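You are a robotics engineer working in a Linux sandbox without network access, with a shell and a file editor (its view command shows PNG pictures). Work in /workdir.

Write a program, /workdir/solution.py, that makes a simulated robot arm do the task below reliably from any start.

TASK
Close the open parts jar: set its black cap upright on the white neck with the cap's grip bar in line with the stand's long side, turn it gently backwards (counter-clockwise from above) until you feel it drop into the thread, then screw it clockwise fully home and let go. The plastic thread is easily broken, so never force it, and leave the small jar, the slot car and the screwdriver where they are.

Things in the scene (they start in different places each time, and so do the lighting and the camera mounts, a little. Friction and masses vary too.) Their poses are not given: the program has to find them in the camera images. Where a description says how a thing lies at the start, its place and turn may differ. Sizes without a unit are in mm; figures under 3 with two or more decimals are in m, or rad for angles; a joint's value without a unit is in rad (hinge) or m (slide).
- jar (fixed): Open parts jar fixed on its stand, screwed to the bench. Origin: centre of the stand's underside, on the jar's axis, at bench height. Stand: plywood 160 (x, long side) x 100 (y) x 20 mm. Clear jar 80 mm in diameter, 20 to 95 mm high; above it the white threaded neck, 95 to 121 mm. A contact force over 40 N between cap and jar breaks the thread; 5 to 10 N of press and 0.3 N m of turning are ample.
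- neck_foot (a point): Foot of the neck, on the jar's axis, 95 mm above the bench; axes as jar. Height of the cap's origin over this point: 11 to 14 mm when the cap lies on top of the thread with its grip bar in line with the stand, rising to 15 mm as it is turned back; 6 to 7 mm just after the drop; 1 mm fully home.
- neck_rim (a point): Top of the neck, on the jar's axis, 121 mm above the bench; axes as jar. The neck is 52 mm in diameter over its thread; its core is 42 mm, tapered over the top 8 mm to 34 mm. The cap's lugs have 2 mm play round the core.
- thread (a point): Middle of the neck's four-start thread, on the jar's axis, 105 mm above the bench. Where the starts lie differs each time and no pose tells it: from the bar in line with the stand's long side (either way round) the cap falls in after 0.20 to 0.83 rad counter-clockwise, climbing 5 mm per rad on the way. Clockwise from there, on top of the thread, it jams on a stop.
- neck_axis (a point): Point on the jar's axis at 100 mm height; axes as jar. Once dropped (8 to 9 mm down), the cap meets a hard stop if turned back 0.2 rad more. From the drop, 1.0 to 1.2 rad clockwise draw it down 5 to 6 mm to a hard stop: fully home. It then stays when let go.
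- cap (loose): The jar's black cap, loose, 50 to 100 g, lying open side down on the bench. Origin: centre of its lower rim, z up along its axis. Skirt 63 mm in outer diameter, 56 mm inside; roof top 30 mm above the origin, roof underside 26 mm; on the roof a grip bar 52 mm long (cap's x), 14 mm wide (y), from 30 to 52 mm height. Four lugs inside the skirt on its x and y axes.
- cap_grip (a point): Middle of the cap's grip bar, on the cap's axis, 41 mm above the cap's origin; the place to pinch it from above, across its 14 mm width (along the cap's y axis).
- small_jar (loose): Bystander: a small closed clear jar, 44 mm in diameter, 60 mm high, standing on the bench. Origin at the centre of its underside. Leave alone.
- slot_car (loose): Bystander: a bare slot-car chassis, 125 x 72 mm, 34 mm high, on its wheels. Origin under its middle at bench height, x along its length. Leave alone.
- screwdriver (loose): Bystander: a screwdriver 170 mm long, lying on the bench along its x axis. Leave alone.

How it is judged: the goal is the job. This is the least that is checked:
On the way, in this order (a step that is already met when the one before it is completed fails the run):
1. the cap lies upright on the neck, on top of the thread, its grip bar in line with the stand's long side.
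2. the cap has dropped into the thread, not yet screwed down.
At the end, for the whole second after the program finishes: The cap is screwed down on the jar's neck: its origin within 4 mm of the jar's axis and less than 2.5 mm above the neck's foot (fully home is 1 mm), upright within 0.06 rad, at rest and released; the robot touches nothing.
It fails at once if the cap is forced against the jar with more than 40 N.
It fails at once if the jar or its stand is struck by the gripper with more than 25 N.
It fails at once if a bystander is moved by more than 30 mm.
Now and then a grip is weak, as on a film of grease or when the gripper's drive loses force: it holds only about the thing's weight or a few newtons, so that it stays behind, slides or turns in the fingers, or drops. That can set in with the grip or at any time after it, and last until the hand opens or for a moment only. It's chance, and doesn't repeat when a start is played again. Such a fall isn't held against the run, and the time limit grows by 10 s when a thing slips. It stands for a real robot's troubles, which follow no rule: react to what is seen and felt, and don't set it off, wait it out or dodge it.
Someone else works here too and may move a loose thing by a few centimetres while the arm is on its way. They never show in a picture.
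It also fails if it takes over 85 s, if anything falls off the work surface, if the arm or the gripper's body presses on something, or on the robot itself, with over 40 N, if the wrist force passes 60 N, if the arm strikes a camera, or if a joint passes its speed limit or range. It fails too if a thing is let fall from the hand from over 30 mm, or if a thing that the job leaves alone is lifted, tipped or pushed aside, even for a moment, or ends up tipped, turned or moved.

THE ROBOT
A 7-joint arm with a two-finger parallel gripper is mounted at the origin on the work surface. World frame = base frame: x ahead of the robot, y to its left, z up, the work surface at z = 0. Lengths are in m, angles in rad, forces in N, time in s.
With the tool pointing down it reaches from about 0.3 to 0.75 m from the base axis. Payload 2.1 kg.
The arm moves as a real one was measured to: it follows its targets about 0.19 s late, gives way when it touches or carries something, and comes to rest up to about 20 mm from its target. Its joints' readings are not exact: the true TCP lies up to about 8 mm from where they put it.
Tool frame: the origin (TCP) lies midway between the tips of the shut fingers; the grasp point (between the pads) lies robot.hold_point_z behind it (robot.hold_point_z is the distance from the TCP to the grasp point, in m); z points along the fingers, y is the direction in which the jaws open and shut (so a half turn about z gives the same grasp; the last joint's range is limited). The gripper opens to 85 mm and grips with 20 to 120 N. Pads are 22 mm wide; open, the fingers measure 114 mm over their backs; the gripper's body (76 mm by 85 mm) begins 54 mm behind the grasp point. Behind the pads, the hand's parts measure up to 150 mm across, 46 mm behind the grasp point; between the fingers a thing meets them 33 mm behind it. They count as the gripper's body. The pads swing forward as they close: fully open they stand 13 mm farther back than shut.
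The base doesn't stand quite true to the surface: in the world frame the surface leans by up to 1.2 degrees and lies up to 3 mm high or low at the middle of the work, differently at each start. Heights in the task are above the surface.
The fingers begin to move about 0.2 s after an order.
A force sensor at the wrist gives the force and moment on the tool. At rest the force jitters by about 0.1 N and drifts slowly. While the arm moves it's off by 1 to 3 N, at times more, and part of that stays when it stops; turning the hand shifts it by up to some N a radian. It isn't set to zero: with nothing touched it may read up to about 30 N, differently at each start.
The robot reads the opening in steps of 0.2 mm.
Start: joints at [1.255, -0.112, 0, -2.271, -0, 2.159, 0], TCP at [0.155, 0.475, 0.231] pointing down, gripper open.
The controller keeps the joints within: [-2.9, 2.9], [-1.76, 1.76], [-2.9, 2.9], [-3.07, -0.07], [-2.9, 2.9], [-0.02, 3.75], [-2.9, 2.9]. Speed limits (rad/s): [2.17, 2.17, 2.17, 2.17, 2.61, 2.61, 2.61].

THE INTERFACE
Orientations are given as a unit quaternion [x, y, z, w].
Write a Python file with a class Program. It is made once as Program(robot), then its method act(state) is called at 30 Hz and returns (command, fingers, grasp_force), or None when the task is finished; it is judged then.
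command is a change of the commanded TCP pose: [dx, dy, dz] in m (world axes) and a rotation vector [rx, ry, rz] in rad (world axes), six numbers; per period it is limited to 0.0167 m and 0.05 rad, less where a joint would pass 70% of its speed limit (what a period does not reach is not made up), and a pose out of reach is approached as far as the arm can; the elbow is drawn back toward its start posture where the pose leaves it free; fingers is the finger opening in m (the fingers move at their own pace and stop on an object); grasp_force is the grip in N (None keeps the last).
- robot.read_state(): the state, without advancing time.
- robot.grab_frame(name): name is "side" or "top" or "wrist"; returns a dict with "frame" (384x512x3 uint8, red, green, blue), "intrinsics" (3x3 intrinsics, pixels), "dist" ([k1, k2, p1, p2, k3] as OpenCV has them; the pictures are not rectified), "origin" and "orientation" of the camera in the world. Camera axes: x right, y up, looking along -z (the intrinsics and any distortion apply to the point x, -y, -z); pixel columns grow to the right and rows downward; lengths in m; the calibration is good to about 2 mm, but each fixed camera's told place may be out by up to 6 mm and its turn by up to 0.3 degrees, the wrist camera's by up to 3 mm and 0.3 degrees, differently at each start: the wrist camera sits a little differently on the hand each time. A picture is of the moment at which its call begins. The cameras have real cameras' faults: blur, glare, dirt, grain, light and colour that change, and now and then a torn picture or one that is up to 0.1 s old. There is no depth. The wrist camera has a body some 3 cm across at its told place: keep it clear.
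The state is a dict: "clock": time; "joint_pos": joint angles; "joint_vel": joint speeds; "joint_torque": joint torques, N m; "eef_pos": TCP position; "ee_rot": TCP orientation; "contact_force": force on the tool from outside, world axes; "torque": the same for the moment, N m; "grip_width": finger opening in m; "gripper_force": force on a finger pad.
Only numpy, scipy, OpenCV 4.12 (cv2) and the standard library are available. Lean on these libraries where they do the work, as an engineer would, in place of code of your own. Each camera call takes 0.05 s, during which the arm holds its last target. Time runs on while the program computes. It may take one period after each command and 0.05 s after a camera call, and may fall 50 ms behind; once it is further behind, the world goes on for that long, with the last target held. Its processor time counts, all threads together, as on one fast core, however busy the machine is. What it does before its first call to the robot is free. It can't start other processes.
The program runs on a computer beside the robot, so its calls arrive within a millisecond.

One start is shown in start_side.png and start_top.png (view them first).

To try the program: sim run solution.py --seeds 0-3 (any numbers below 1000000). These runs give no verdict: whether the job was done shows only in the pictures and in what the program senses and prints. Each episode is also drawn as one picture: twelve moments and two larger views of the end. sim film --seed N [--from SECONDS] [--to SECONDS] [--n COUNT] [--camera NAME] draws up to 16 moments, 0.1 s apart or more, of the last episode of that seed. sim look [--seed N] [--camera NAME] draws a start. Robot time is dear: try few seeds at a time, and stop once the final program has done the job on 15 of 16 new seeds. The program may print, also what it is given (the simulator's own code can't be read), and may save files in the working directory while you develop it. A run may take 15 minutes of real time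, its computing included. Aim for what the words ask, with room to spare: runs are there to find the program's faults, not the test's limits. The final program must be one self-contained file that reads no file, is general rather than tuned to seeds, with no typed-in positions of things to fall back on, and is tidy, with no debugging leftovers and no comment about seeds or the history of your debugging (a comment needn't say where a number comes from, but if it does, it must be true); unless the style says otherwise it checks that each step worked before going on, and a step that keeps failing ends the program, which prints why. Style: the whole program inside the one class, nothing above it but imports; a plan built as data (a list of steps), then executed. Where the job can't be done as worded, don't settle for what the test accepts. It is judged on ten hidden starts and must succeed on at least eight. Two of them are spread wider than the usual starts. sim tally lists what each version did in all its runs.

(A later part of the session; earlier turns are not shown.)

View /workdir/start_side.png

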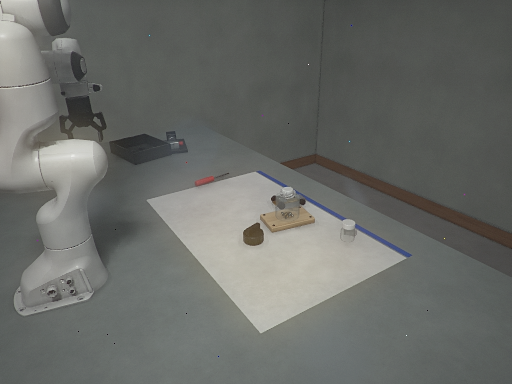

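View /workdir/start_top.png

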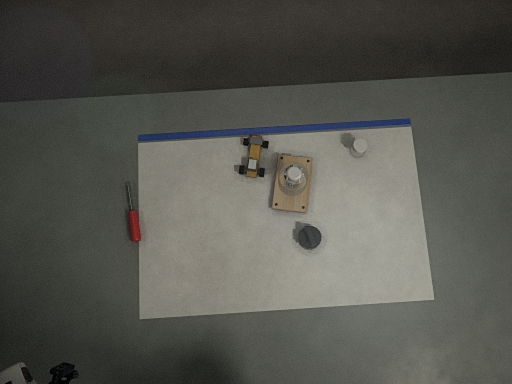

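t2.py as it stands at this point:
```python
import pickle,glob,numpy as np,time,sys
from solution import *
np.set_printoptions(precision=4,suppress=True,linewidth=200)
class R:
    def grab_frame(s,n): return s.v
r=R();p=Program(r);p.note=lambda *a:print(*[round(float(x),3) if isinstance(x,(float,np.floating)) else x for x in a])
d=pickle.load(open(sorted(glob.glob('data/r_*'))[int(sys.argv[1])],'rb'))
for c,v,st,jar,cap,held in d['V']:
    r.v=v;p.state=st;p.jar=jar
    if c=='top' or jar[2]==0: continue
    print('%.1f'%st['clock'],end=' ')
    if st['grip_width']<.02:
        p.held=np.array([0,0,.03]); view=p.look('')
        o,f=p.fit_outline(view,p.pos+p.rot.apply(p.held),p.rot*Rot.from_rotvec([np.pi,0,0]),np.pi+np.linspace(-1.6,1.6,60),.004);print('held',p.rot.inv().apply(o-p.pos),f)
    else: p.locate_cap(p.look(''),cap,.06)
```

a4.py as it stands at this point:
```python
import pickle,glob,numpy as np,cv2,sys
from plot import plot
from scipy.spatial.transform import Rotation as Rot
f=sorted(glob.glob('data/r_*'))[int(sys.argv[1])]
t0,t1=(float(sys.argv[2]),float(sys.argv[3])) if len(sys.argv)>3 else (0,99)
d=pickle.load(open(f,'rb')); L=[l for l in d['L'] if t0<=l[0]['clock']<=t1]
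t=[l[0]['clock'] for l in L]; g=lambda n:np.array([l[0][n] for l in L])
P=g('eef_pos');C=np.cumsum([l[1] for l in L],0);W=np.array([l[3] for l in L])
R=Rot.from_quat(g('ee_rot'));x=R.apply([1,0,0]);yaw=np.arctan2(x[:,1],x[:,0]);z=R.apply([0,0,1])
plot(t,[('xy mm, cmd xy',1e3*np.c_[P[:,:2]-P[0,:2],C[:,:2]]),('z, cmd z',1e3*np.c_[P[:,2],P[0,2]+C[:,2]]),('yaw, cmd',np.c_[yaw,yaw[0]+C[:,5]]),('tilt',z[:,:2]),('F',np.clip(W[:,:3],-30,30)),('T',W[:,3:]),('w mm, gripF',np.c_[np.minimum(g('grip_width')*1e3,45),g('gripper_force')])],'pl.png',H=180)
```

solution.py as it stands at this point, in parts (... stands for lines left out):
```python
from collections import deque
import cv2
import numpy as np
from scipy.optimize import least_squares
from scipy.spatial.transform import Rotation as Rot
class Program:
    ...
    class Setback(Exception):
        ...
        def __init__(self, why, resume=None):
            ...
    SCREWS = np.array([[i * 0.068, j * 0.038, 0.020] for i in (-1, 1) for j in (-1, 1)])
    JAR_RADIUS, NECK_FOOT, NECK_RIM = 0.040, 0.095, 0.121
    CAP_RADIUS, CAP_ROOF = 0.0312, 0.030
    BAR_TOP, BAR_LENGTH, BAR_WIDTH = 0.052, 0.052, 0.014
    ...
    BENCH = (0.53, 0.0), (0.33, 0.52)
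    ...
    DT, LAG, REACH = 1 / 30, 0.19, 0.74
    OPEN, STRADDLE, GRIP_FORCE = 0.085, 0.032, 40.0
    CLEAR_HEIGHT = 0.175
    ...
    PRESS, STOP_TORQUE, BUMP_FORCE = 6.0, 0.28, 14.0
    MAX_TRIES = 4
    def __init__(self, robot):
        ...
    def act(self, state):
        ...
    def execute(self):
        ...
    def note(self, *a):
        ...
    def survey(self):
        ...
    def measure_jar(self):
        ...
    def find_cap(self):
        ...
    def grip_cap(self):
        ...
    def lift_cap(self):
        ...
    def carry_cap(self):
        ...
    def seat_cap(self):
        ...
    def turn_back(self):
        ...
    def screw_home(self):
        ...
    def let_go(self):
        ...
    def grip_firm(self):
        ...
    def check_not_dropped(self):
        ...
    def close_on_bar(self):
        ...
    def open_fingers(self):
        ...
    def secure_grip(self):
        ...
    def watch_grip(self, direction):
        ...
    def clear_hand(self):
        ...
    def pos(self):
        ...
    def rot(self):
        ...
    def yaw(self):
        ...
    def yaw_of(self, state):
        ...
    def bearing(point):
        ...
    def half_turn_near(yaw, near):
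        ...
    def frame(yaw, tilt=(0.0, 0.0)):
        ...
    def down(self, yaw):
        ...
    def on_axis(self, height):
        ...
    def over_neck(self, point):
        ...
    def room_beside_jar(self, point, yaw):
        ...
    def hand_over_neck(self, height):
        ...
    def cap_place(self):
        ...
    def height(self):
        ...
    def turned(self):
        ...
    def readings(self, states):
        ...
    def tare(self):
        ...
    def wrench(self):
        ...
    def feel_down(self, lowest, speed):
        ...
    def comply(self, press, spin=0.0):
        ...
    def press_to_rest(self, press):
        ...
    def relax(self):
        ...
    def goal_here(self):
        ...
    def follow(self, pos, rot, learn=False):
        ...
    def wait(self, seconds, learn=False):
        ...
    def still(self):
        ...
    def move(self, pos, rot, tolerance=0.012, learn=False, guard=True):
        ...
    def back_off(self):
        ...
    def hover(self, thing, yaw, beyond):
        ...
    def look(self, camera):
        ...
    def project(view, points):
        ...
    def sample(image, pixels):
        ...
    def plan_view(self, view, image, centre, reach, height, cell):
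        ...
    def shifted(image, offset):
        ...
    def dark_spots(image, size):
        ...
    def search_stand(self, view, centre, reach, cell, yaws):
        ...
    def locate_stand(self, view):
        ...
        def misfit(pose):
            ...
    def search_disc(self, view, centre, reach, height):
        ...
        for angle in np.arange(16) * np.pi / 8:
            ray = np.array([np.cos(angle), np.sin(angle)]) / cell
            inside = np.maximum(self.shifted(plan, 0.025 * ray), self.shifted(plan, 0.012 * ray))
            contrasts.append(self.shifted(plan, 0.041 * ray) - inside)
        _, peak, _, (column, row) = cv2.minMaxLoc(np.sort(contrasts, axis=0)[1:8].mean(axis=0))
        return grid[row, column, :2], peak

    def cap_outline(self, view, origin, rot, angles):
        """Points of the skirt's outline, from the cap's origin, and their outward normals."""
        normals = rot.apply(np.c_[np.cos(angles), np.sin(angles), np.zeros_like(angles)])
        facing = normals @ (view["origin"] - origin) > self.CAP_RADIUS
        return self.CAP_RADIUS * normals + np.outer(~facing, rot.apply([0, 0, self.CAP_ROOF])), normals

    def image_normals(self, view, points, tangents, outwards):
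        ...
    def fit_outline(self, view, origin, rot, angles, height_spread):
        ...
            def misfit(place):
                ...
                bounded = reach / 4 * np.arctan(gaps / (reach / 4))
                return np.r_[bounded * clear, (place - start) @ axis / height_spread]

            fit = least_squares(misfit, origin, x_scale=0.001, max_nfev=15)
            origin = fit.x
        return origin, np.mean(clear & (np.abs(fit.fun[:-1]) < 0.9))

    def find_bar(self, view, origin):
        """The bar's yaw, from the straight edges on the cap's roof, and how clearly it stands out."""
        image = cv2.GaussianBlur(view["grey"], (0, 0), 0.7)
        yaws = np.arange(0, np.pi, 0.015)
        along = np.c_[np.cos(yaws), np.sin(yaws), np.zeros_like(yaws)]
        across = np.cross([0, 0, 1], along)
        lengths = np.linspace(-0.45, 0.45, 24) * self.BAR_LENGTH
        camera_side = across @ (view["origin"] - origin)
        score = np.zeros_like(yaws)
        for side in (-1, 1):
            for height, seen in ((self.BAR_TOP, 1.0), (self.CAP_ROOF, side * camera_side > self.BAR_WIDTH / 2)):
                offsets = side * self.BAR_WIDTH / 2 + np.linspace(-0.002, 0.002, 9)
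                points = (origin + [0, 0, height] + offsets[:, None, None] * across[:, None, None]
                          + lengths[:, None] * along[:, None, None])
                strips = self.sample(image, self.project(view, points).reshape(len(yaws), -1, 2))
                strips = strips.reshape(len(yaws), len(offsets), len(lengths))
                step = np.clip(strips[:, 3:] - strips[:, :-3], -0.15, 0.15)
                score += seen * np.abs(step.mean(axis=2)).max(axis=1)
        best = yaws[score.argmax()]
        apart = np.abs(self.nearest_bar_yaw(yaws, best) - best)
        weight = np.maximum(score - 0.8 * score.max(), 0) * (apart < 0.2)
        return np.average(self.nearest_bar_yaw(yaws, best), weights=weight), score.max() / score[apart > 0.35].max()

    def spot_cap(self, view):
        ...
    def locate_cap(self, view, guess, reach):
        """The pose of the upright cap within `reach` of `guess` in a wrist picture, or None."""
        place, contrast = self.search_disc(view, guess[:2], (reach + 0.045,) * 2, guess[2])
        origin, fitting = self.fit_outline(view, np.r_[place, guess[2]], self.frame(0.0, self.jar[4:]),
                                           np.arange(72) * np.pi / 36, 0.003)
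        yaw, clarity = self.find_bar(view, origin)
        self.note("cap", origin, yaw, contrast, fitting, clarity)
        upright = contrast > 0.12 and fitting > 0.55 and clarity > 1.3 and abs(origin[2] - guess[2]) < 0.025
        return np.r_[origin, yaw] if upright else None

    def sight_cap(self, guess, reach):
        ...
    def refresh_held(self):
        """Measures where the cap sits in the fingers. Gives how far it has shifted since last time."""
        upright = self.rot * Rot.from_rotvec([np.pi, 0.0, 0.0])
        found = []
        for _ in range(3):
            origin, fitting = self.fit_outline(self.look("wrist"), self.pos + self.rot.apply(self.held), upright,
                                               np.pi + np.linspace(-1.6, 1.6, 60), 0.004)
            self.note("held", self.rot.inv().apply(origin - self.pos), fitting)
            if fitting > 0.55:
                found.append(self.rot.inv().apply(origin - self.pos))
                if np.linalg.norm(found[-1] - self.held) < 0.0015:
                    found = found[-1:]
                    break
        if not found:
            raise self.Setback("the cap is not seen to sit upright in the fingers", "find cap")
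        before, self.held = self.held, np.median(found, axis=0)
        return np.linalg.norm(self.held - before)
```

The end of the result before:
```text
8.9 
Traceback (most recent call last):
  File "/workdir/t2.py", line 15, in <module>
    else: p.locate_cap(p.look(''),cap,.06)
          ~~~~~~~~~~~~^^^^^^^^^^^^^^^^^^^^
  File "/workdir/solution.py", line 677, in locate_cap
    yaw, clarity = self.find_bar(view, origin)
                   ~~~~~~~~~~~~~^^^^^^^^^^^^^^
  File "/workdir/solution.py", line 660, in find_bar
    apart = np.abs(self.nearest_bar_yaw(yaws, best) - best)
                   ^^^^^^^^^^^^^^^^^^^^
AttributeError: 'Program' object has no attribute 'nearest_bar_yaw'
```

```bash
cd /workdir; sed -i 's/nearest_bar_yaw/half_turn_near/g' solution.py; python3 t2.py 0
cat > t3.py <<'E'
# bar-yaw estimator comparison
import pickle,glob,numpy as np,cv2
from solution import *
np.set_printoptions(precision=3,suppress=True,linewidth=200)
class R:
    def grab_frame(s,n): return s.v
r=R();p=Program(r);p.jar=np.zeros(6)
sets=[]
for f,c in zip(sorted(glob.glob('data/p1*')),([.434,-.158,0,0],[.533,-.2,0,0])):
    P=pickle.load(open(f,'rb'))[1]; sets.append([(P[k][1],np.array(c)) for k in(5,7,8,9)])
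for f in sorted(glob.glob('data/r_*')):
    d=pickle.load(open(f,'rb')); sets.append([(v,cap) for c,v,st,jar,cap,held in d['V'] if c=='wrist' and jar[2]!=0 and st['grip_width']>.05 and cap[2]<.03])
for S in sets:
    out=[]
    for v,c in S:
        r.v=v;view=p.look('');q=p.locate_cap(view,c,.06)
        if q is None: continue
        row=[q[3],p.find_bar(view,q[:3])[1]]
        for sg in (3,1.8):
            w=dict(view);w['grey']=view['grey']-cv2.GaussianBlur(view['grey'],(0,0),sg); row+=p.find_bar(w,q[:3])
        out.append(row)
    print(np.array(out).T)
E
python3 t3.py
```

```text
8.9 cap [ 0.4321 -0.1589  0.0019] 1.988 1.213 0.944 4.527
11.6 cap [ 0.4299 -0.1583  0.0023] 1.985 1.068 0.903 4.719
13.4 cap [ 0.43   -0.1582  0.0019] 2.05 1.095 0.861 4.187
17.6 held [-0.0008  0.0021  0.0343] 0.9333333333333333
19.4 held [-0.0011  0.002   0.0332] 0.95
23.0 held [-0.0011  0.002   0.0335] 0.85
28.8 held [-0.001   0.002   0.0334] 0.8666666666666667
34.5 held [-0.0011  0.002   0.0336] 0.9333333333333333
42.3 held [-0.001   0.0021  0.0336] 0.9
44.5 cap [ 0.6346 -0.0277  0.0976] 2.393 1.218 0.875 4.711
[[1.989 1.932 2.    1.999]
 [3.892 1.925 2.761 3.05 ]
 [1.999 2.01  2.007 2.005]
 [6.893 2.025 5.932 7.047]
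 [1.994 1.997 1.994 1.997]
 [9.151 1.807 6.062 9.007]]
[[3.026 2.983 2.96  2.927]
 [3.629 3.186 2.364 2.609]
 [2.987 2.982 2.985 2.976]
 [8.123 9.976 5.277 5.384]
 [2.985 2.989 2.988 2.977]
 [9.215 9.985 5.327 6.197]]
[[ 1.988  1.984  2.053]
 [ 4.562  4.627  4.226]
 [ 1.99   1.988  2.03 ]
 [ 8.67  10.473  7.017]
 [ 1.986  1.987  2.005]
 [ 9.925 10.13   8.985]]
```

```bash
cd /workdir; python3 - <<'E'
s=open('solution.py').read()
s=s.replace('''        image = cv2.GaussianBlur(view["grey"], (0, 0), 0.7)
        yaws''','''        image = cv2.GaussianBlur(view["grey"], (0, 0), 0.7) - cv2.GaussianBlur(view["grey"], (0, 0), 2.0)
        yaws''')
open('solution.py','w').write(s)
E
cat solution.py dev_tail.py > dev.py; time sim run dev.py --seeds 11-14
```

```text
seed 11: ran (38.18 s, 0.42 s of it while the program computed)
  peaks (forces smoothed over 0.04 s; joint_speed as a share of its limit): {'wrist_N': 10.52, 'joint_speed': 0.43}
  printed:
    0.0 step survey
    0.1 survey [ 0.4075  0.1025 -0.3808] 0.61
    0.1 spot [ 0.52   -0.1925] 0.3269
    0.1 step measure jar
    3.6 stand fit [ 0.4226  0.1028 -0.0021 -0.3964 -0.0044 -0.0197] 0.138 0.6482
    3.8 stand fit [ 0.4225  0.1028 -0.0023 -0.3964 -0.0072 -0.0185] 0.1403 0.6506
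    5.7 stand fit [ 0.4234  0.0996 -0.002  -0.397  -0.0173 -0.0129] 0.1012 0.6829
    5.9 stand fit [ 0.4234  0.0996 -0.002  -0.3966 -0.0149 -0.0121] 0.1421 0.6833
    5.9 jar [ 0.423   0.1012 -0.0021 -0.3966 -0.011  -0.0158] [0.0009 0.0032 0.0003 0.0006 0.0129 0.0077]
    5.9 step find cap
    8.3 cap [ 0.5332 -0.2013  0.0002] 2.9837 0.8114 0.8333 3.0453
    8.4 cap [ 0.5332 -0.2013  0.0003] 2.9956 0.8148 0.8333 4.1267
    8.4 step grip cap
    10.0 cap [ 0.5331 -0.2008 -0.0008] 3.0095 0.9711 0.9167 11.059
    10.2 cap [ 0.5331 -0.2008 -0.0006] 3.0047 0.9448 0.9167 11.7655
    12.9 touch [ 0.0002 -0.0003  0.032 ]
    13.6 width 0.013 41.4536
    13.6 held [-0.0012 -0.001   0.0338] 0.95
    13.6 held [-0.0012 -0.001   0.0339] 0.95
    13.6 held [-0.0011 -0.001   0.034 ] 0.95
    13.6 step lift cap
    15.6 held [-0.0014 -0.0011  0.0329] 0.9667
    15.6 step carry cap
    18.2 held [-0.0013 -0.001   0.0331] 0.7833
    20.0 step seat cap
    22.1 seat touch [-0.0007  0.0003  0.0121]
    22.6 held [-0.0013 -0.001   0.0331] 0.7667
    23.0 seated [-0.0002  0.0001  0.0119] 0.0191
    23.0 step turn back
    23.0 held [-0.0012 -0.001   0.033 ] 0.7667
    26.9 held [-0.0012 -0.0011  0.0333] 0.8833
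    26.9 dropped [-0.0012  0.0004  0.0044] 0.3629 0.0082
    26.9 step screw home
    26.9 held [-0.0012 -0.0011  0.0333] 0.8667
    34.2 stop [-0.001  -0.0027 -0.001 ] -0.7125 1.0753 0.0054
    34.9 step let go
    36.7 cap [0.4208 0.099  0.0914] 2.0758 0.9029 0.875 7.1587
    36.8 cap [0.4208 0.099  0.0916] 2.0703 0.9052 0.8472 8.1797
    36.8 final [ 0.0003 -0.0003 -0.0003] 0.0318
    36.8 s: the cap is screwed home.
seed 12: ran (47.05 s, 0.38 s of it while the program computed)
  peaks (forces smoothed over 0.04 s; joint_speed as a share of its limit): {'wrist_N': 7.34, 'joint_speed': 0.43}
  printed:
    0.0 step survey
    0.1 survey [ 0.4475  0.255  -0.2408] 0.6958
    0.1 spot [ 0.5275 -0.0875] 1.1277
    0.1 step measure jar
    3.4 stand fit [ 0.4534  0.2513  0.0029 -0.2768 -0.0076 -0.0243] 0.0666 0.6904
    3.5 stand fit [ 0.4534  0.2513  0.0026 -0.2763 -0.0106 -0.0218] 0.1707 0.6923
    5.5 stand fit [ 0.4536  0.2517  0.0031 -0.276  -0.0064 -0.0156] 0.0648 0.6926
    5.7 stand fit [ 0.4536  0.2516  0.0028 -0.2765 -0.0132 -0.0179] 0.0522 0.6936
    5.7 jar [ 0.4535  0.2514  0.0028 -0.2764 -0.0095 -0.0199] [0.0003 0.0005 0.0005 0.0008 0.0069 0.0087]
    5.7 step find cap
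    8.2 cap [ 0.5327 -0.0947  0.0024] 0.1355 1.4352 0.7083 8.3209
    8.3 cap [ 0.5327 -0.0946  0.0023] 0.1382 1.4229 0.7083 8.0834
    8.3 step grip cap
    10.0 cap [ 0.5323 -0.0942  0.0038] 0.1651 1.3892 0.8472 8.3731
    10.1 cap [ 0.532  -0.0943  0.0042] 0.1667 1.3482 0.8194 7.9477
    12.9 touch [ 0.0002 -0.0002  0.0303]
    13.7 width 0.014 2.8995
    13.7 s, grip cap: the fingers have no firm hold of the bar
    13.7 step find cap
    16.3 cap [ 0.5365 -0.104   0.0035] 0.153 1.6091 0.7222 4.9531
    16.4 cap [ 0.5366 -0.104   0.0032] 0.1452 1.7072 0.7222 6.3478
    16.4 step grip cap
    18.3 cap [ 0.5365 -0.1036  0.0039] 0.1929 1.5443 0.7917 10.0385
    18.4 cap [ 0.5365 -0.1036  0.0041] 0.2099 1.505 0.7639 8.3305
    21.6 touch [-0.0006  0.0001  0.0307]
    22.4 width 0.013 40.6686
    22.4 held [0.0002 0.0002 0.0314] 0.7
    22.4 step lift cap
    24.3 held [-0.0002  0.0003  0.0307] 0.95
    24.3 step carry cap
    27.2 held [0.0001 0.0002 0.0312] 0.8333
    28.1 step seat cap
    30.4 seat touch [-0.0005  0.0005  0.0106]
    30.8 held [0.     0.0003 0.0311] 0.8833
    31.2 seated [-0.0004  0.0005  0.0107] 0.019
    31.2 step turn back
    31.2 held [0.0001 0.0003 0.031 ] 0.8833
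    36.0 held [-0.      0.0002  0.0312] 0.9167
    36.0 dropped [-0.0003 -0.0016  0.0038] 0.4708 0.0082
    36.0 step screw home
    36.0 held [0.0001 0.0002 0.0313] 0.9167
    43.0 stop [-0.0001  0.     -0.0018] -0.5862 1.057 0.0056
    43.7 step let go
    45.6 cap [0.4516 0.2523 0.0962] 2.3038 1.2169 0.8889 8.0066
    45.7 cap [0.4517 0.2522 0.0961] 2.3079 1.2009 0.9028 7.0925
    45.7 final [ 0.0002 -0.0002  0.0002] 0.0226
    45.7 s: the cap is screwed home.
seed 13: ran (43.9 s, 0.33 s of it while the program computed)
  peaks (forces smoothed over 0.04 s; joint_speed as a share of its limit): {'wrist_N': 10.07, 'joint_speed': 0.45}; upsets: ['cap was moved 32 mm at 10.3 s']
  printed:
    0.0 step survey
    0.1 survey [ 0.52    0.185  -0.1708] 0.6947
    0.1 spot [ 0.625  -0.0725] 1.0313
    0.1 step measure jar
    3.5 stand fit [ 0.5146  0.1787  0.0093 -0.2096 -0.0194  0.0145] 0.7809 0.6501
    3.7 stand fit [ 0.5146  0.1787  0.0095 -0.2098 -0.0172  0.0192] 0.8451 0.6505
    5.8 stand fit [ 0.5175  0.1791  0.0073 -0.2106  0.0044  0.0002] 0.0944 0.6731
    6.0 stand fit [ 0.5174  0.179   0.0074 -0.2106  0.0023  0.0004] 0.0842 0.6723
    7.6 stand fit [ 0.5103  0.1727 -0.0001 -0.0825 -0.0769  0.0781] 4.2862 0.2472
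    7.8 stand fit [ 0.5166  0.1827  0.0065 -0.2678 -0.1138 -0.0468] 5.6296 0.2482
    9.3 stand fit [ 0.5163  0.1792  0.0076 -0.2106  0.0085  0.0045] 0.0723 0.656
    9.5 stand fit [ 0.5163  0.1791  0.0077 -0.2106  0.0044  0.0065] 0.0648 0.6564
    9.5 jar [ 0.5169  0.1791  0.0075 -0.2106  0.0049  0.0029] [0.0012 0.0002 0.0004 0.0001 0.0062 0.0063]
    9.5 step find cap
    11.9 cap [ 0.6031 -0.1052  0.0017] 1.396 1.1993 0.9444 5.0364
    12.0 cap [ 0.603  -0.1052  0.0022] 1.4572 1.2026 0.9444 5.5021
    12.0 step grip cap
    15.7 cap [ 0.6049 -0.1075  0.0024] 1.4808 1.145 0.8889 8.2018
    15.8 cap [ 0.6049 -0.1076  0.0025] 1.4853 1.1211 0.9028 8.6101
    18.8 touch [ 0.0007 -0.0002  0.0305]
    19.5 width 0.013 43.5652
    19.5 held [-0.0001 -0.0014  0.0315] 0.9167
    19.5 held [-0.0001 -0.0014  0.0314] 0.9
    19.5 held [-0.0001 -0.0014  0.0314] 0.9167
    19.5 step lift cap
    21.5 held [-0.0003 -0.0014  0.0306] 0.95
    21.5 step carry cap
    24.0 held [-0.0002 -0.0016  0.0311] 0.8167
    26.1 step seat cap
    28.5 seat touch [ 0.0002 -0.0001  0.0116]
    28.9 held [-0.0002 -0.0016  0.0311] 0.8333
    29.4 seated [ 0.0002 -0.0001  0.0115] 0.019
    29.4 step turn back
    29.4 held [-0.0003 -0.0015  0.0308] 0.85
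    32.7 held [-0.0001 -0.0017  0.0313] 0.8833
    32.7 dropped [-0.0012  0.0002  0.0039] 0.3153 0.0085
    32.7 step screw home
    32.7 held [-0.0001 -0.0018  0.0315] 0.8833
    39.9 stop [ 0.0013 -0.0009 -0.0017] -0.7566 1.0719 0.0057
    40.6 step let go
    42.4 cap [0.5183 0.1773 0.101 ] 2.1988 1.0578 0.8889 7.9956
    42.5 cap [0.5184 0.1773 0.1008] 2.1994 1.0553 0.8889 8.2478
    42.5 final [-0.     -0.0004 -0.0001] 0.0195
    42.5 s: the cap is screwed home.
seed 14: ran (18.82 s, 0.28 s of it while the program computed)
  peaks (forces smoothed over 0.04 s; joint_speed as a share of its limit): {'wrist_N': 4.74, 'joint_speed': 0.41}
  printed:
    0.0 step survey
    0.1 survey [0.6725 0.155  0.3192] 0.6908
    0.1 spot [ 0.6225 -0.2375] 0.6214
    0.1 step measure jar
    3.8 stand fit [ 0.6808  0.1457  0.0077  0.2675 -0.0492 -0.0277] 0.9696 0.6773
    4.0 stand fit [ 0.6809  0.1459  0.0073  0.2687 -0.0378 -0.0196] 0.7415 0.6792
    6.3 stand fit [ 0.6822  0.1457  0.0056  0.2697 -0.0126 -0.0091] 0.1475 0.6739
    6.5 stand fit [ 0.6822  0.1457  0.0054  0.2697 -0.0105 -0.0141] 0.2001 0.6765
    7.8 stand fit [ 0.6819  0.1461  0.0056  0.2693 -0.0166 -0.014 ] 0.1223 0.6767
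    8.0 stand fit [ 0.6818  0.1462  0.0056  0.2693 -0.0135 -0.0122] 0.1894 0.6778
    8.0 jar [ 0.682   0.1459  0.0055  0.2695 -0.0133 -0.0123] [0.0005 0.0004 0.0002 0.0005 0.0061 0.005 ]
    8.0 step find cap
    11.0 cap [ 0.6332 -0.2546 -0.0007] 3.0874 0.8297 0.6389 5.1785
    11.1 cap [ 0.6331 -0.2545 -0.0005] 3.0911 0.8442 0.6389 5.9477
    11.1 step grip cap
    13.3 cap [ 0.6298 -0.2527  0.0062] 0.0305 0.7414 0.5833 4.7269
    13.4 cap [ 0.6299 -0.2526  0.0061] 0.0556 0.7558 0.5972 3.715
    16.6 touch [ 0.0001 -0.0002  0.0302]
    17.4 width 0.013 41.2136
    17.4 held [-0.0022 -0.0005  0.0339] 0.4
    17.4 held [-0.0023 -0.0005  0.0339] 0.4167
    17.4 held [-0.0021 -0.0004  0.0335] 0.4333
    17.4 s, grip cap: the cap is not seen to sit upright in the fingers
    17.4 step find cap
    Traceback (most recent call last):
      File "/workdir/dev.py", line 728, in act
        try: out=super().act(st)
                 ~~~~~~~~~~~^^^^
      File "/workdir/dev.py", line 71, in act
        command = next(self.commands, None)
      File "/workdir/dev.py", line 84, in execute
        skip_to = yield from action()
                  ^^^^^^^^^^^^^^^^^^^
      File "/workdir/dev.py", line 132, in find_cap
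        yield from self.clear_hand()
      File "/workdir/dev.py", line 318, in clear_hand
        pos, rot = self.pickup
        ^^^^^^^^
    TypeError: cannot unpack non-iterable NoneType object
seed 11 drawn, picture: /workdir/pics/film_9_11.png
seed 12 drawn, picture: /workdir/pics/film_9_12.png
seed 13 drawn, picture: /workdir/pics/film_9_13.png
seed 14 drawn, picture: /workdir/pics/film_9_14.png
4 run

real	3m9.744s
user	0m0.104s
sys	0m0.040s
```

```bash
cd /workdir; cat > idx.py <<'E'
import pickle,glob,numpy as np
for i,f in enumerate(sorted(glob.glob('data/r_*'))):
    d=pickle.load(open(f,'rb')); print(i,d['N'][1][1][1].round(3),'%.1f'%d['L'][-1][0]['clock'])
E
python3 idx.py
cat > ov.py <<'E'
import pickle,glob,numpy as np,sys,cv2
from solution import *
class R:
    def grab_frame(s,n): return s.v
r=R();p=Program(r)
fs=sorted(glob.glob('data/r_*'));ims=[]
for a in sys.argv[1:]:
    i,t=a.split(':');d=pickle.load(open(fs[int(i)],'rb'))
    c,v,st,jar,cap,held=min(d['V'],key=lambda x:abs(x[2]['clock']-float(t)))
    r.v=v;p.state=st;p.jar=jar;view=p.look('');o=None
    if held is not None:
        rot=p.rot*Rot.from_rotvec([np.pi,0,0]);ang=np.pi+np.linspace(-1.6,1.6,60)
        o,f=p.fit_outline(view,p.pos+p.rot.apply(held),rot,ang,.004)
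    elif jar[2]!=0:
        rot=p.frame(0,jar[4:]);ang=np.arange(72)*np.pi/36
        o,f=p.fit_outline(view,np.r_[p.search_disc(view,cap[:2],(.11,.11),cap[2])[0],cap[2]],rot,ang,.003)
    if o is not None: cen=p.project(view,o+[0,0,.02]);k=3
    else: cen=p.project(view,jar[:3]+[0,0,.02]);k=2;f=0
    im=cv2.resize((255*(v['frame'][...,::-1]/255.)**.7).astype(np.uint8),None,fx=k,fy=k,interpolation=cv2.INTER_CUBIC)
    if o is not None:
        for q in p.project(view,o+p.cap_outline(view,o,rot,ang)[0]): cv2.circle(im,tuple(np.round(q*k+1).astype(int)),1,(0,0,255),-1)
    im=cv2.getRectSubPix(im,(500,500),tuple(map(float,cen*k)));cv2.putText(im,a+' %.2f'%f,(5,20),0,.7,(0,0,255),2);ims.append(im)
while len(ims)%3: ims.append(ims[0]*0)
cv2.imwrite('m.png',np.vstack([np.hstack(ims[i:i+3]) for i in range(0,len(ims),3)]))
E
```

```text
0 [ 0.63  -0.018 -0.311] 44.5
1 [0.673 0.155 0.319] 17.3
2 [ 0.408  0.102 -0.381] 36.8
3 [ 0.52   0.185 -0.171] 42.5
4 [ 0.448  0.255 -0.241] 45.7
```

```bash
cd /workdir; python3 ov.py 1:11 1:13.3 1:17.4 1:3.8 3:3.5 3:7.6 4:8.2 4:18.3 4:22.4; python3 a4.py 4 11 17
```

View /workdir/m.png

View /workdir/pl.png

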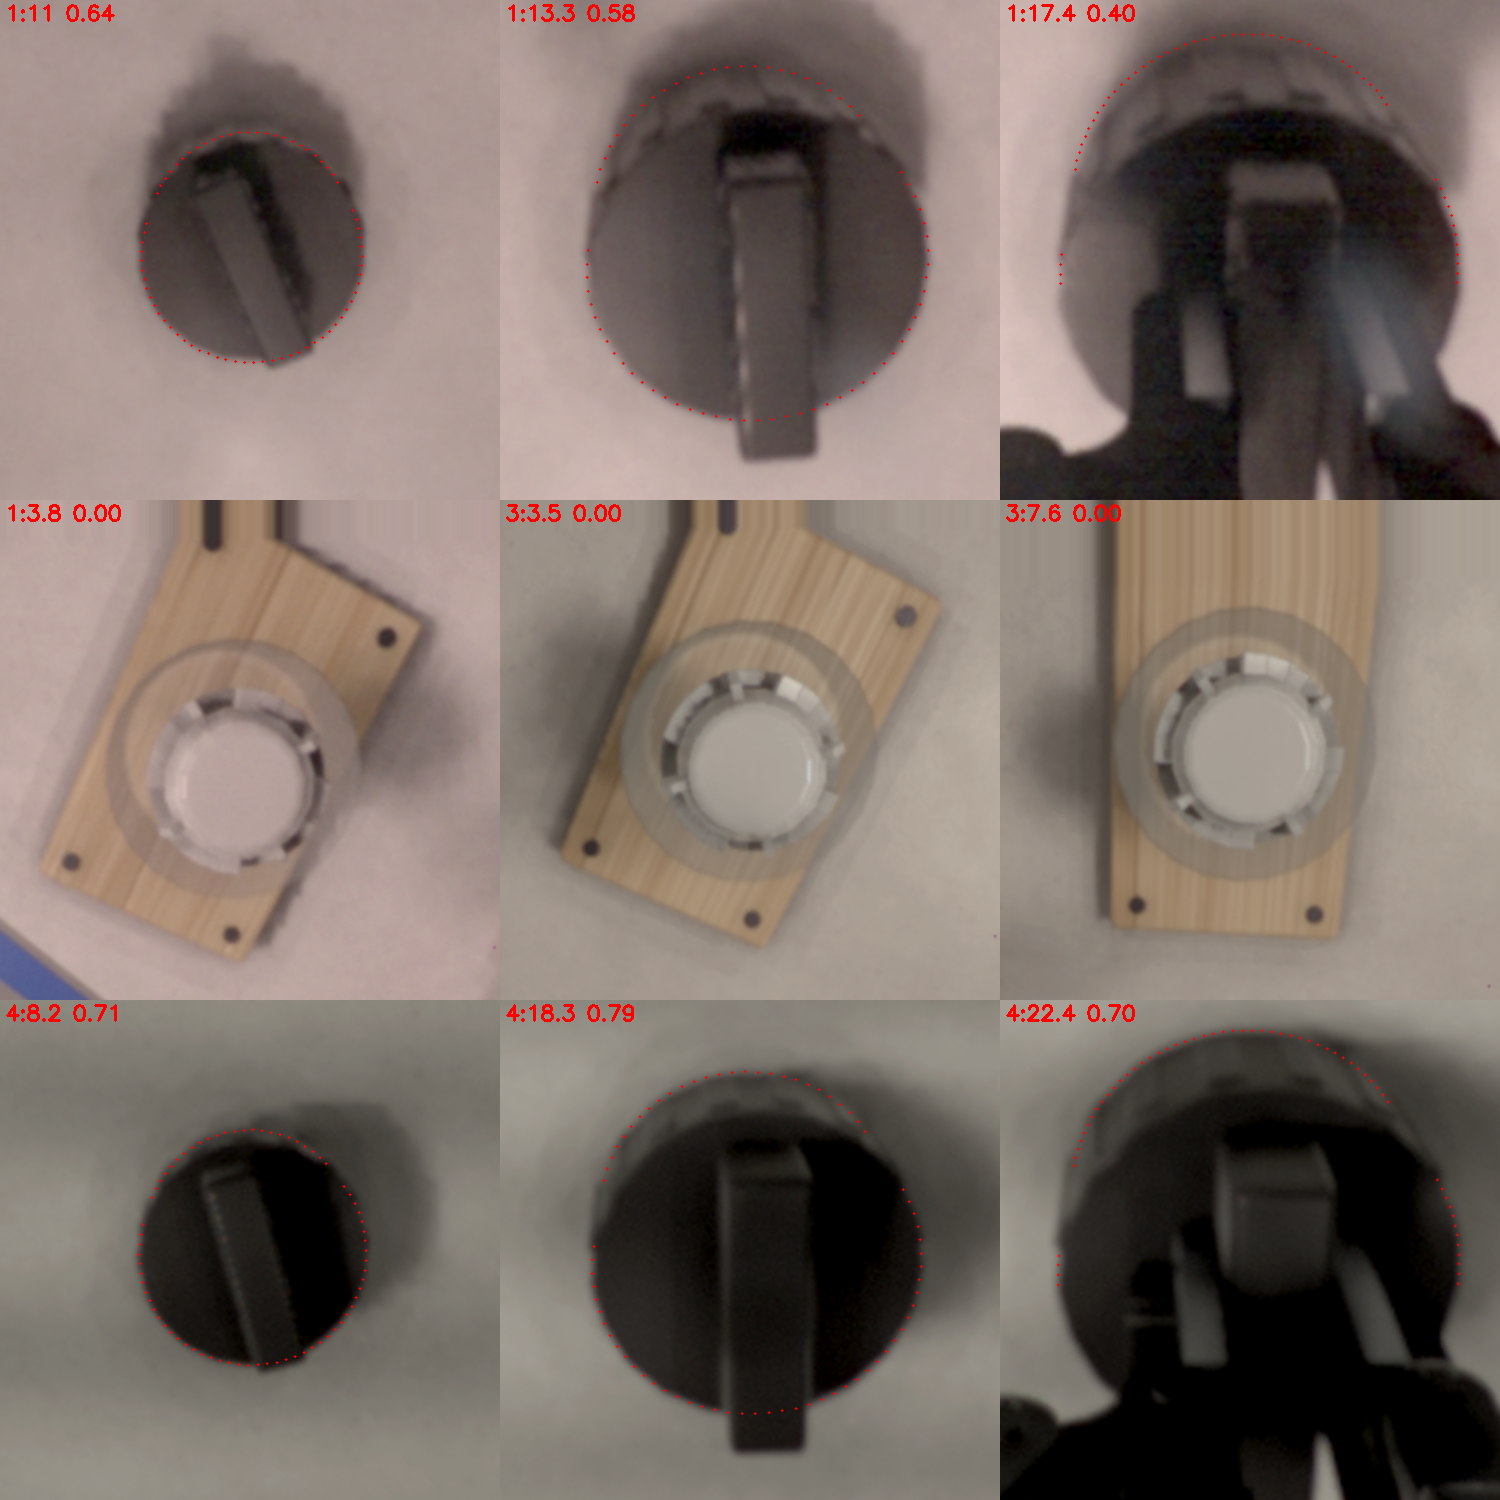

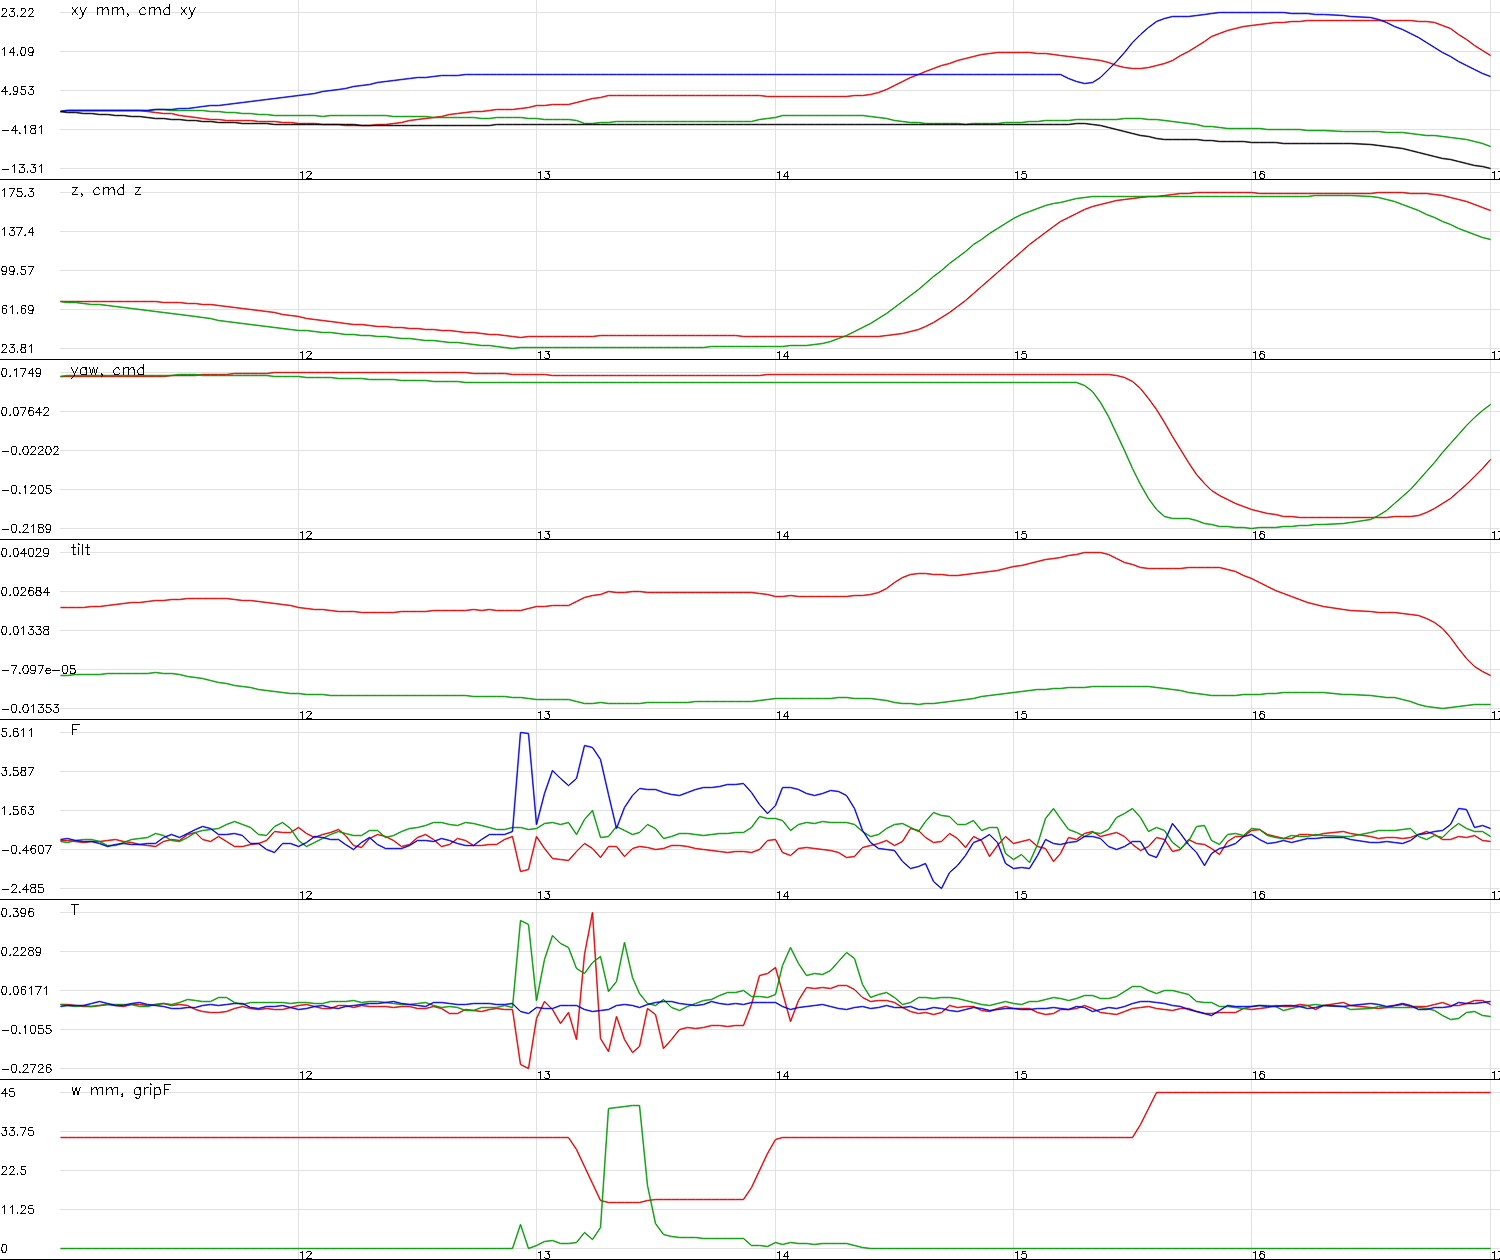

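```bash
cd /workdir; python3 - <<'E'
s=open('solution.py').read()
def rep(a,b):
    global s
    assert s.count(a)==1,a
    s=s.replace(a,b)
a=s.index("    def cap_outline"); b=s.index("    def find_bar")
s=s[:a]+'''    def cap_edges(self, view, origin, rot, angles, margin):
        """Points on the cap's round edges, from its origin, with their normals and their angles' indices.

        They are its outline, and the roof's near edge where that shows `margin` pixels or more inside it.
        """
        normals = rot.apply(np.c_[np.cos(angles), np.sin(angles), np.zeros_like(angles)])
        rim = self.CAP_RADIUS * normals
        roof = rim + rot.apply([0, 0, self.CAP_ROOF])
        facing = normals @ (view["origin"] - origin) > self.CAP_RADIUS
        roof_pixels, across = self.edge_directions(view, origin + roof, rot, normals)
        inner = np.sum((self.project(view, origin + rim) - roof_pixels) * across, axis=1) > margin
        which = np.r_[np.arange(len(angles)), np.flatnonzero(inner)]
        return np.vstack([np.where(facing[:, None], rim, roof), roof[inner]]), normals[which], which

    def edge_directions(self, view, points, rot, normals):
        """The pixels of points on a round edge, and the outward direction across the edge at each."""
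        pixels = self.project(view, points)
        along = self.project(view, points + 1e-4 * np.cross(rot.apply([0, 0, 1]), normals)) - pixels
        return pixels, along[:, ::-1] * [-1, 1] / np.linalg.norm(along, axis=1, keepdims=True)

    def fit_outline(self, view, origin, rot, angles):
        """Fits the cap's round edges to dark-to-light steps. Gives its origin and the share that fits."""
        image = cv2.GaussianBlur(np.exp(0.7 * view["grey"]), (0, 0), 0.8)
        axis, start = rot.apply([0, 0, 1]), origin
        for reach in (14, 7, 4):
            points, normals, which = self.cap_edges(view, origin, rot, angles, reach + 2)
            pixels, across = self.edge_directions(view, origin + points, rot, normals)
            steps = np.arange(-reach, reach + 0.1, 0.25)
            profile = self.sample(image, pixels[:, None] + steps[:, None] * across[:, None])
            rise = profile[:, 8:] - profile[:, :-8]
            edges = pixels + steps[4:-4][rise.argmax(axis=1), None] * across
            clear = rise.max(axis=1) > 0.04 * profile.min(axis=1)

            def misfit(place):
                gaps = np.sum((self.project(view, place + points) - edges) * across, axis=1)
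                bounded = reach / 4 * np.arctan(gaps / (reach / 4))
                return np.r_[bounded * clear, (place - start) @ axis / 0.004]

            fit = least_squares(misfit, origin, x_scale=0.001, max_nfev=15)
            origin = fit.x
        return origin, len(set(which[clear & (np.abs(fit.fun[:-1]) < 0.9)])) / len(angles)

'''+s[b:]
rep("np.arange(72) * np.pi / 36, 0.003)","np.arange(72) * np.pi / 36)")
rep("np.linspace(-1.6, 1.6, 60), 0.004)","np.linspace(-1.6, 1.6, 60))")
open('solution.py','w').write(s)
E
sed -i 's/,ang,.00[34])/,ang)/; s/p.cap_outline(view,o,rot,ang)/p.cap_edges(view,o,rot,ang,6)/' ov.py; sed -i 's/60),.004)/60))/' t2.py
for i in 0 1 2 3 4; do echo run $i; python3 t2.py $i; done;  python3 ov.py 1:11 1:13.3 1:17.4 2:13.6 2:22.6 3:42.4 4:8.2 4:18.3 4:22.4
```

View /workdir/m.png

```text
run 0
8.9 cap [ 0.4322 -0.159   0.0015] 1.986 1.213 0.931 9.671
11.6 cap [ 0.43   -0.1585  0.002 ] 1.987 1.068 0.903 10.371
13.4 cap [ 0.43   -0.1584  0.0017] 2.011 1.095 0.875 8.027
17.6 held [-0.0008  0.0021  0.0338] 0.95
19.4 held [-0.0011  0.0021  0.0329] 0.95
23.0 held [-0.001  0.002  0.033] 0.9166666666666666
28.8 held [-0.001  0.002  0.033] 0.9166666666666666
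34.5 held [-0.0011  0.0021  0.0332] 0.9333333333333333
42.3 held [-0.0009  0.0021  0.0333] 0.9
44.5 cap [ 0.6348 -0.0279  0.0973] 2.382 1.218 0.875 11.251
run 1
11.0 cap [ 0.6332 -0.2546 -0.0008] 3.088 0.83 0.639 5.184
11.1 cap [ 0.6333 -0.2545 -0.0009] 3.092 0.844 0.625 5.943
13.3 cap [ 0.6275 -0.253   0.0093] 0.035 0.741 0.639 4.701
13.4 cap [ 0.628  -0.253   0.0085] 0.057 0.756 0.667 3.72
17.4 held [-0.0006 -0.0003  0.031 ] 0.8666666666666667
17.4 held [-0.0004 -0.0003  0.0314] 0.8666666666666667
17.4 held [-0.0005 -0.0003  0.0312] 0.8666666666666667
run 2
8.3 cap [ 0.5332 -0.2013  0.0002] 2.983 0.811 0.847 3.035
8.4 cap [ 0.5332 -0.2013  0.0003] 2.996 0.815 0.833 4.163
10.0 cap [ 0.5332 -0.2008 -0.0008] 3.01 0.971 0.917 11.019
10.2 cap [ 0.5332 -0.2008 -0.0007] 3.005 0.945 0.903 12.17
13.6 held [-0.0012 -0.0009  0.0336] 0.95
13.6 held [-0.0012 -0.0009  0.0334] 0.95
13.6 held [-0.0012 -0.0009  0.0334] 0.95
15.6 held [-0.0014 -0.001   0.0327] 0.9666666666666667
18.2 held [-0.0012 -0.001   0.0331] 0.8666666666666667
22.6 held [-0.0013 -0.001   0.0331] 0.85
23.0 held [-0.0012 -0.001   0.033 ] 0.8333333333333334
26.9 held [-0.0012 -0.001   0.0329] 0.9166666666666666
26.9 held [-0.0012 -0.001   0.0329] 0.9166666666666666
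36.7 cap [0.4207 0.0991 0.0916] 2.076 0.903 0.861 7.365
36.8 cap [0.4207 0.0992 0.0918] 2.071 0.905 0.875 7.843
run 3
11.9 cap [ 0.6031 -0.1053  0.0017] 1.399 1.199 0.944 5.151
12.0 cap [ 0.603  -0.1052  0.0021] 1.457 1.203 0.958 5.543
15.7 cap [ 0.6049 -0.1077  0.0024] 1.481 1.145 0.889 8.18
15.8 cap [ 0.6049 -0.1077  0.0023] 1.485 1.121 0.903 8.805
19.5 held [-0.0002 -0.0014  0.031 ] 0.9166666666666666
19.5 held [-0.0001 -0.0014  0.0311] 0.9166666666666666
19.5 held [-0.0002 -0.0014  0.031 ] 0.9166666666666666
21.5 held [-0.0004 -0.0014  0.0305] 0.95
24.0 held [-0.0003 -0.0017  0.0319] 0.8833333333333333
28.9 held [-0.0002 -0.0017  0.032 ] 0.8333333333333334
29.4 held [-0.0002 -0.0017  0.032 ] 0.8333333333333334
32.7 held [-0.0001 -0.0019  0.0321] 0.9333333333333333
32.7 held [-0.0001 -0.0019  0.0322] 0.9333333333333333
42.4 cap [0.5183 0.1773 0.101 ] 2.198 1.058 0.889 8.04
42.5 cap [0.5183 0.1772 0.1008] 2.2 1.055 0.889 8.343
run 4
8.2 cap [ 0.5327 -0.0946  0.0026] 0.135 1.435 0.722 8.235
8.3 cap [ 0.5326 -0.0945  0.0025] 0.138 1.423 0.722 7.782
10.0 cap [ 0.5325 -0.0941  0.0036] 0.165 1.389 0.931 8.578
10.1 cap [ 0.5324 -0.0942  0.0037] 0.167 1.348 0.903 7.953
16.3 cap [ 0.5365 -0.104   0.0036] 0.153 1.609 0.722 4.917
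16.4 cap [ 0.5367 -0.1041  0.0027] 0.147 1.707 0.708 6.421
18.3 cap [ 0.5368 -0.1035  0.0036] 0.193 1.544 0.847 9.915
18.4 cap [ 0.5368 -0.1035  0.0036] 0.21 1.505 0.833 7.827
22.4 held [0.0003 0.0001 0.0316] 0.85
24.3 held [-0.0001  0.0002  0.0308] 0.95
27.2 held [0.0001 0.0002 0.0313] 0.9
30.8 held [0.0001 0.0003 0.0314] 0.9333333333333333
31.2 held [0.0001 0.0003 0.0313] 0.9166666666666666
36.0 held [0.0002 0.     0.0319] 0.9333333333333333
36.0 held [0.0002 0.     0.032 ] 0.9333333333333333
45.6 cap [0.4516 0.2523 0.0963] 2.304 1.217 0.861 7.969
45.7 cap [0.4515 0.2524 0.0965] 2.305 1.201 0.903 6.92
```

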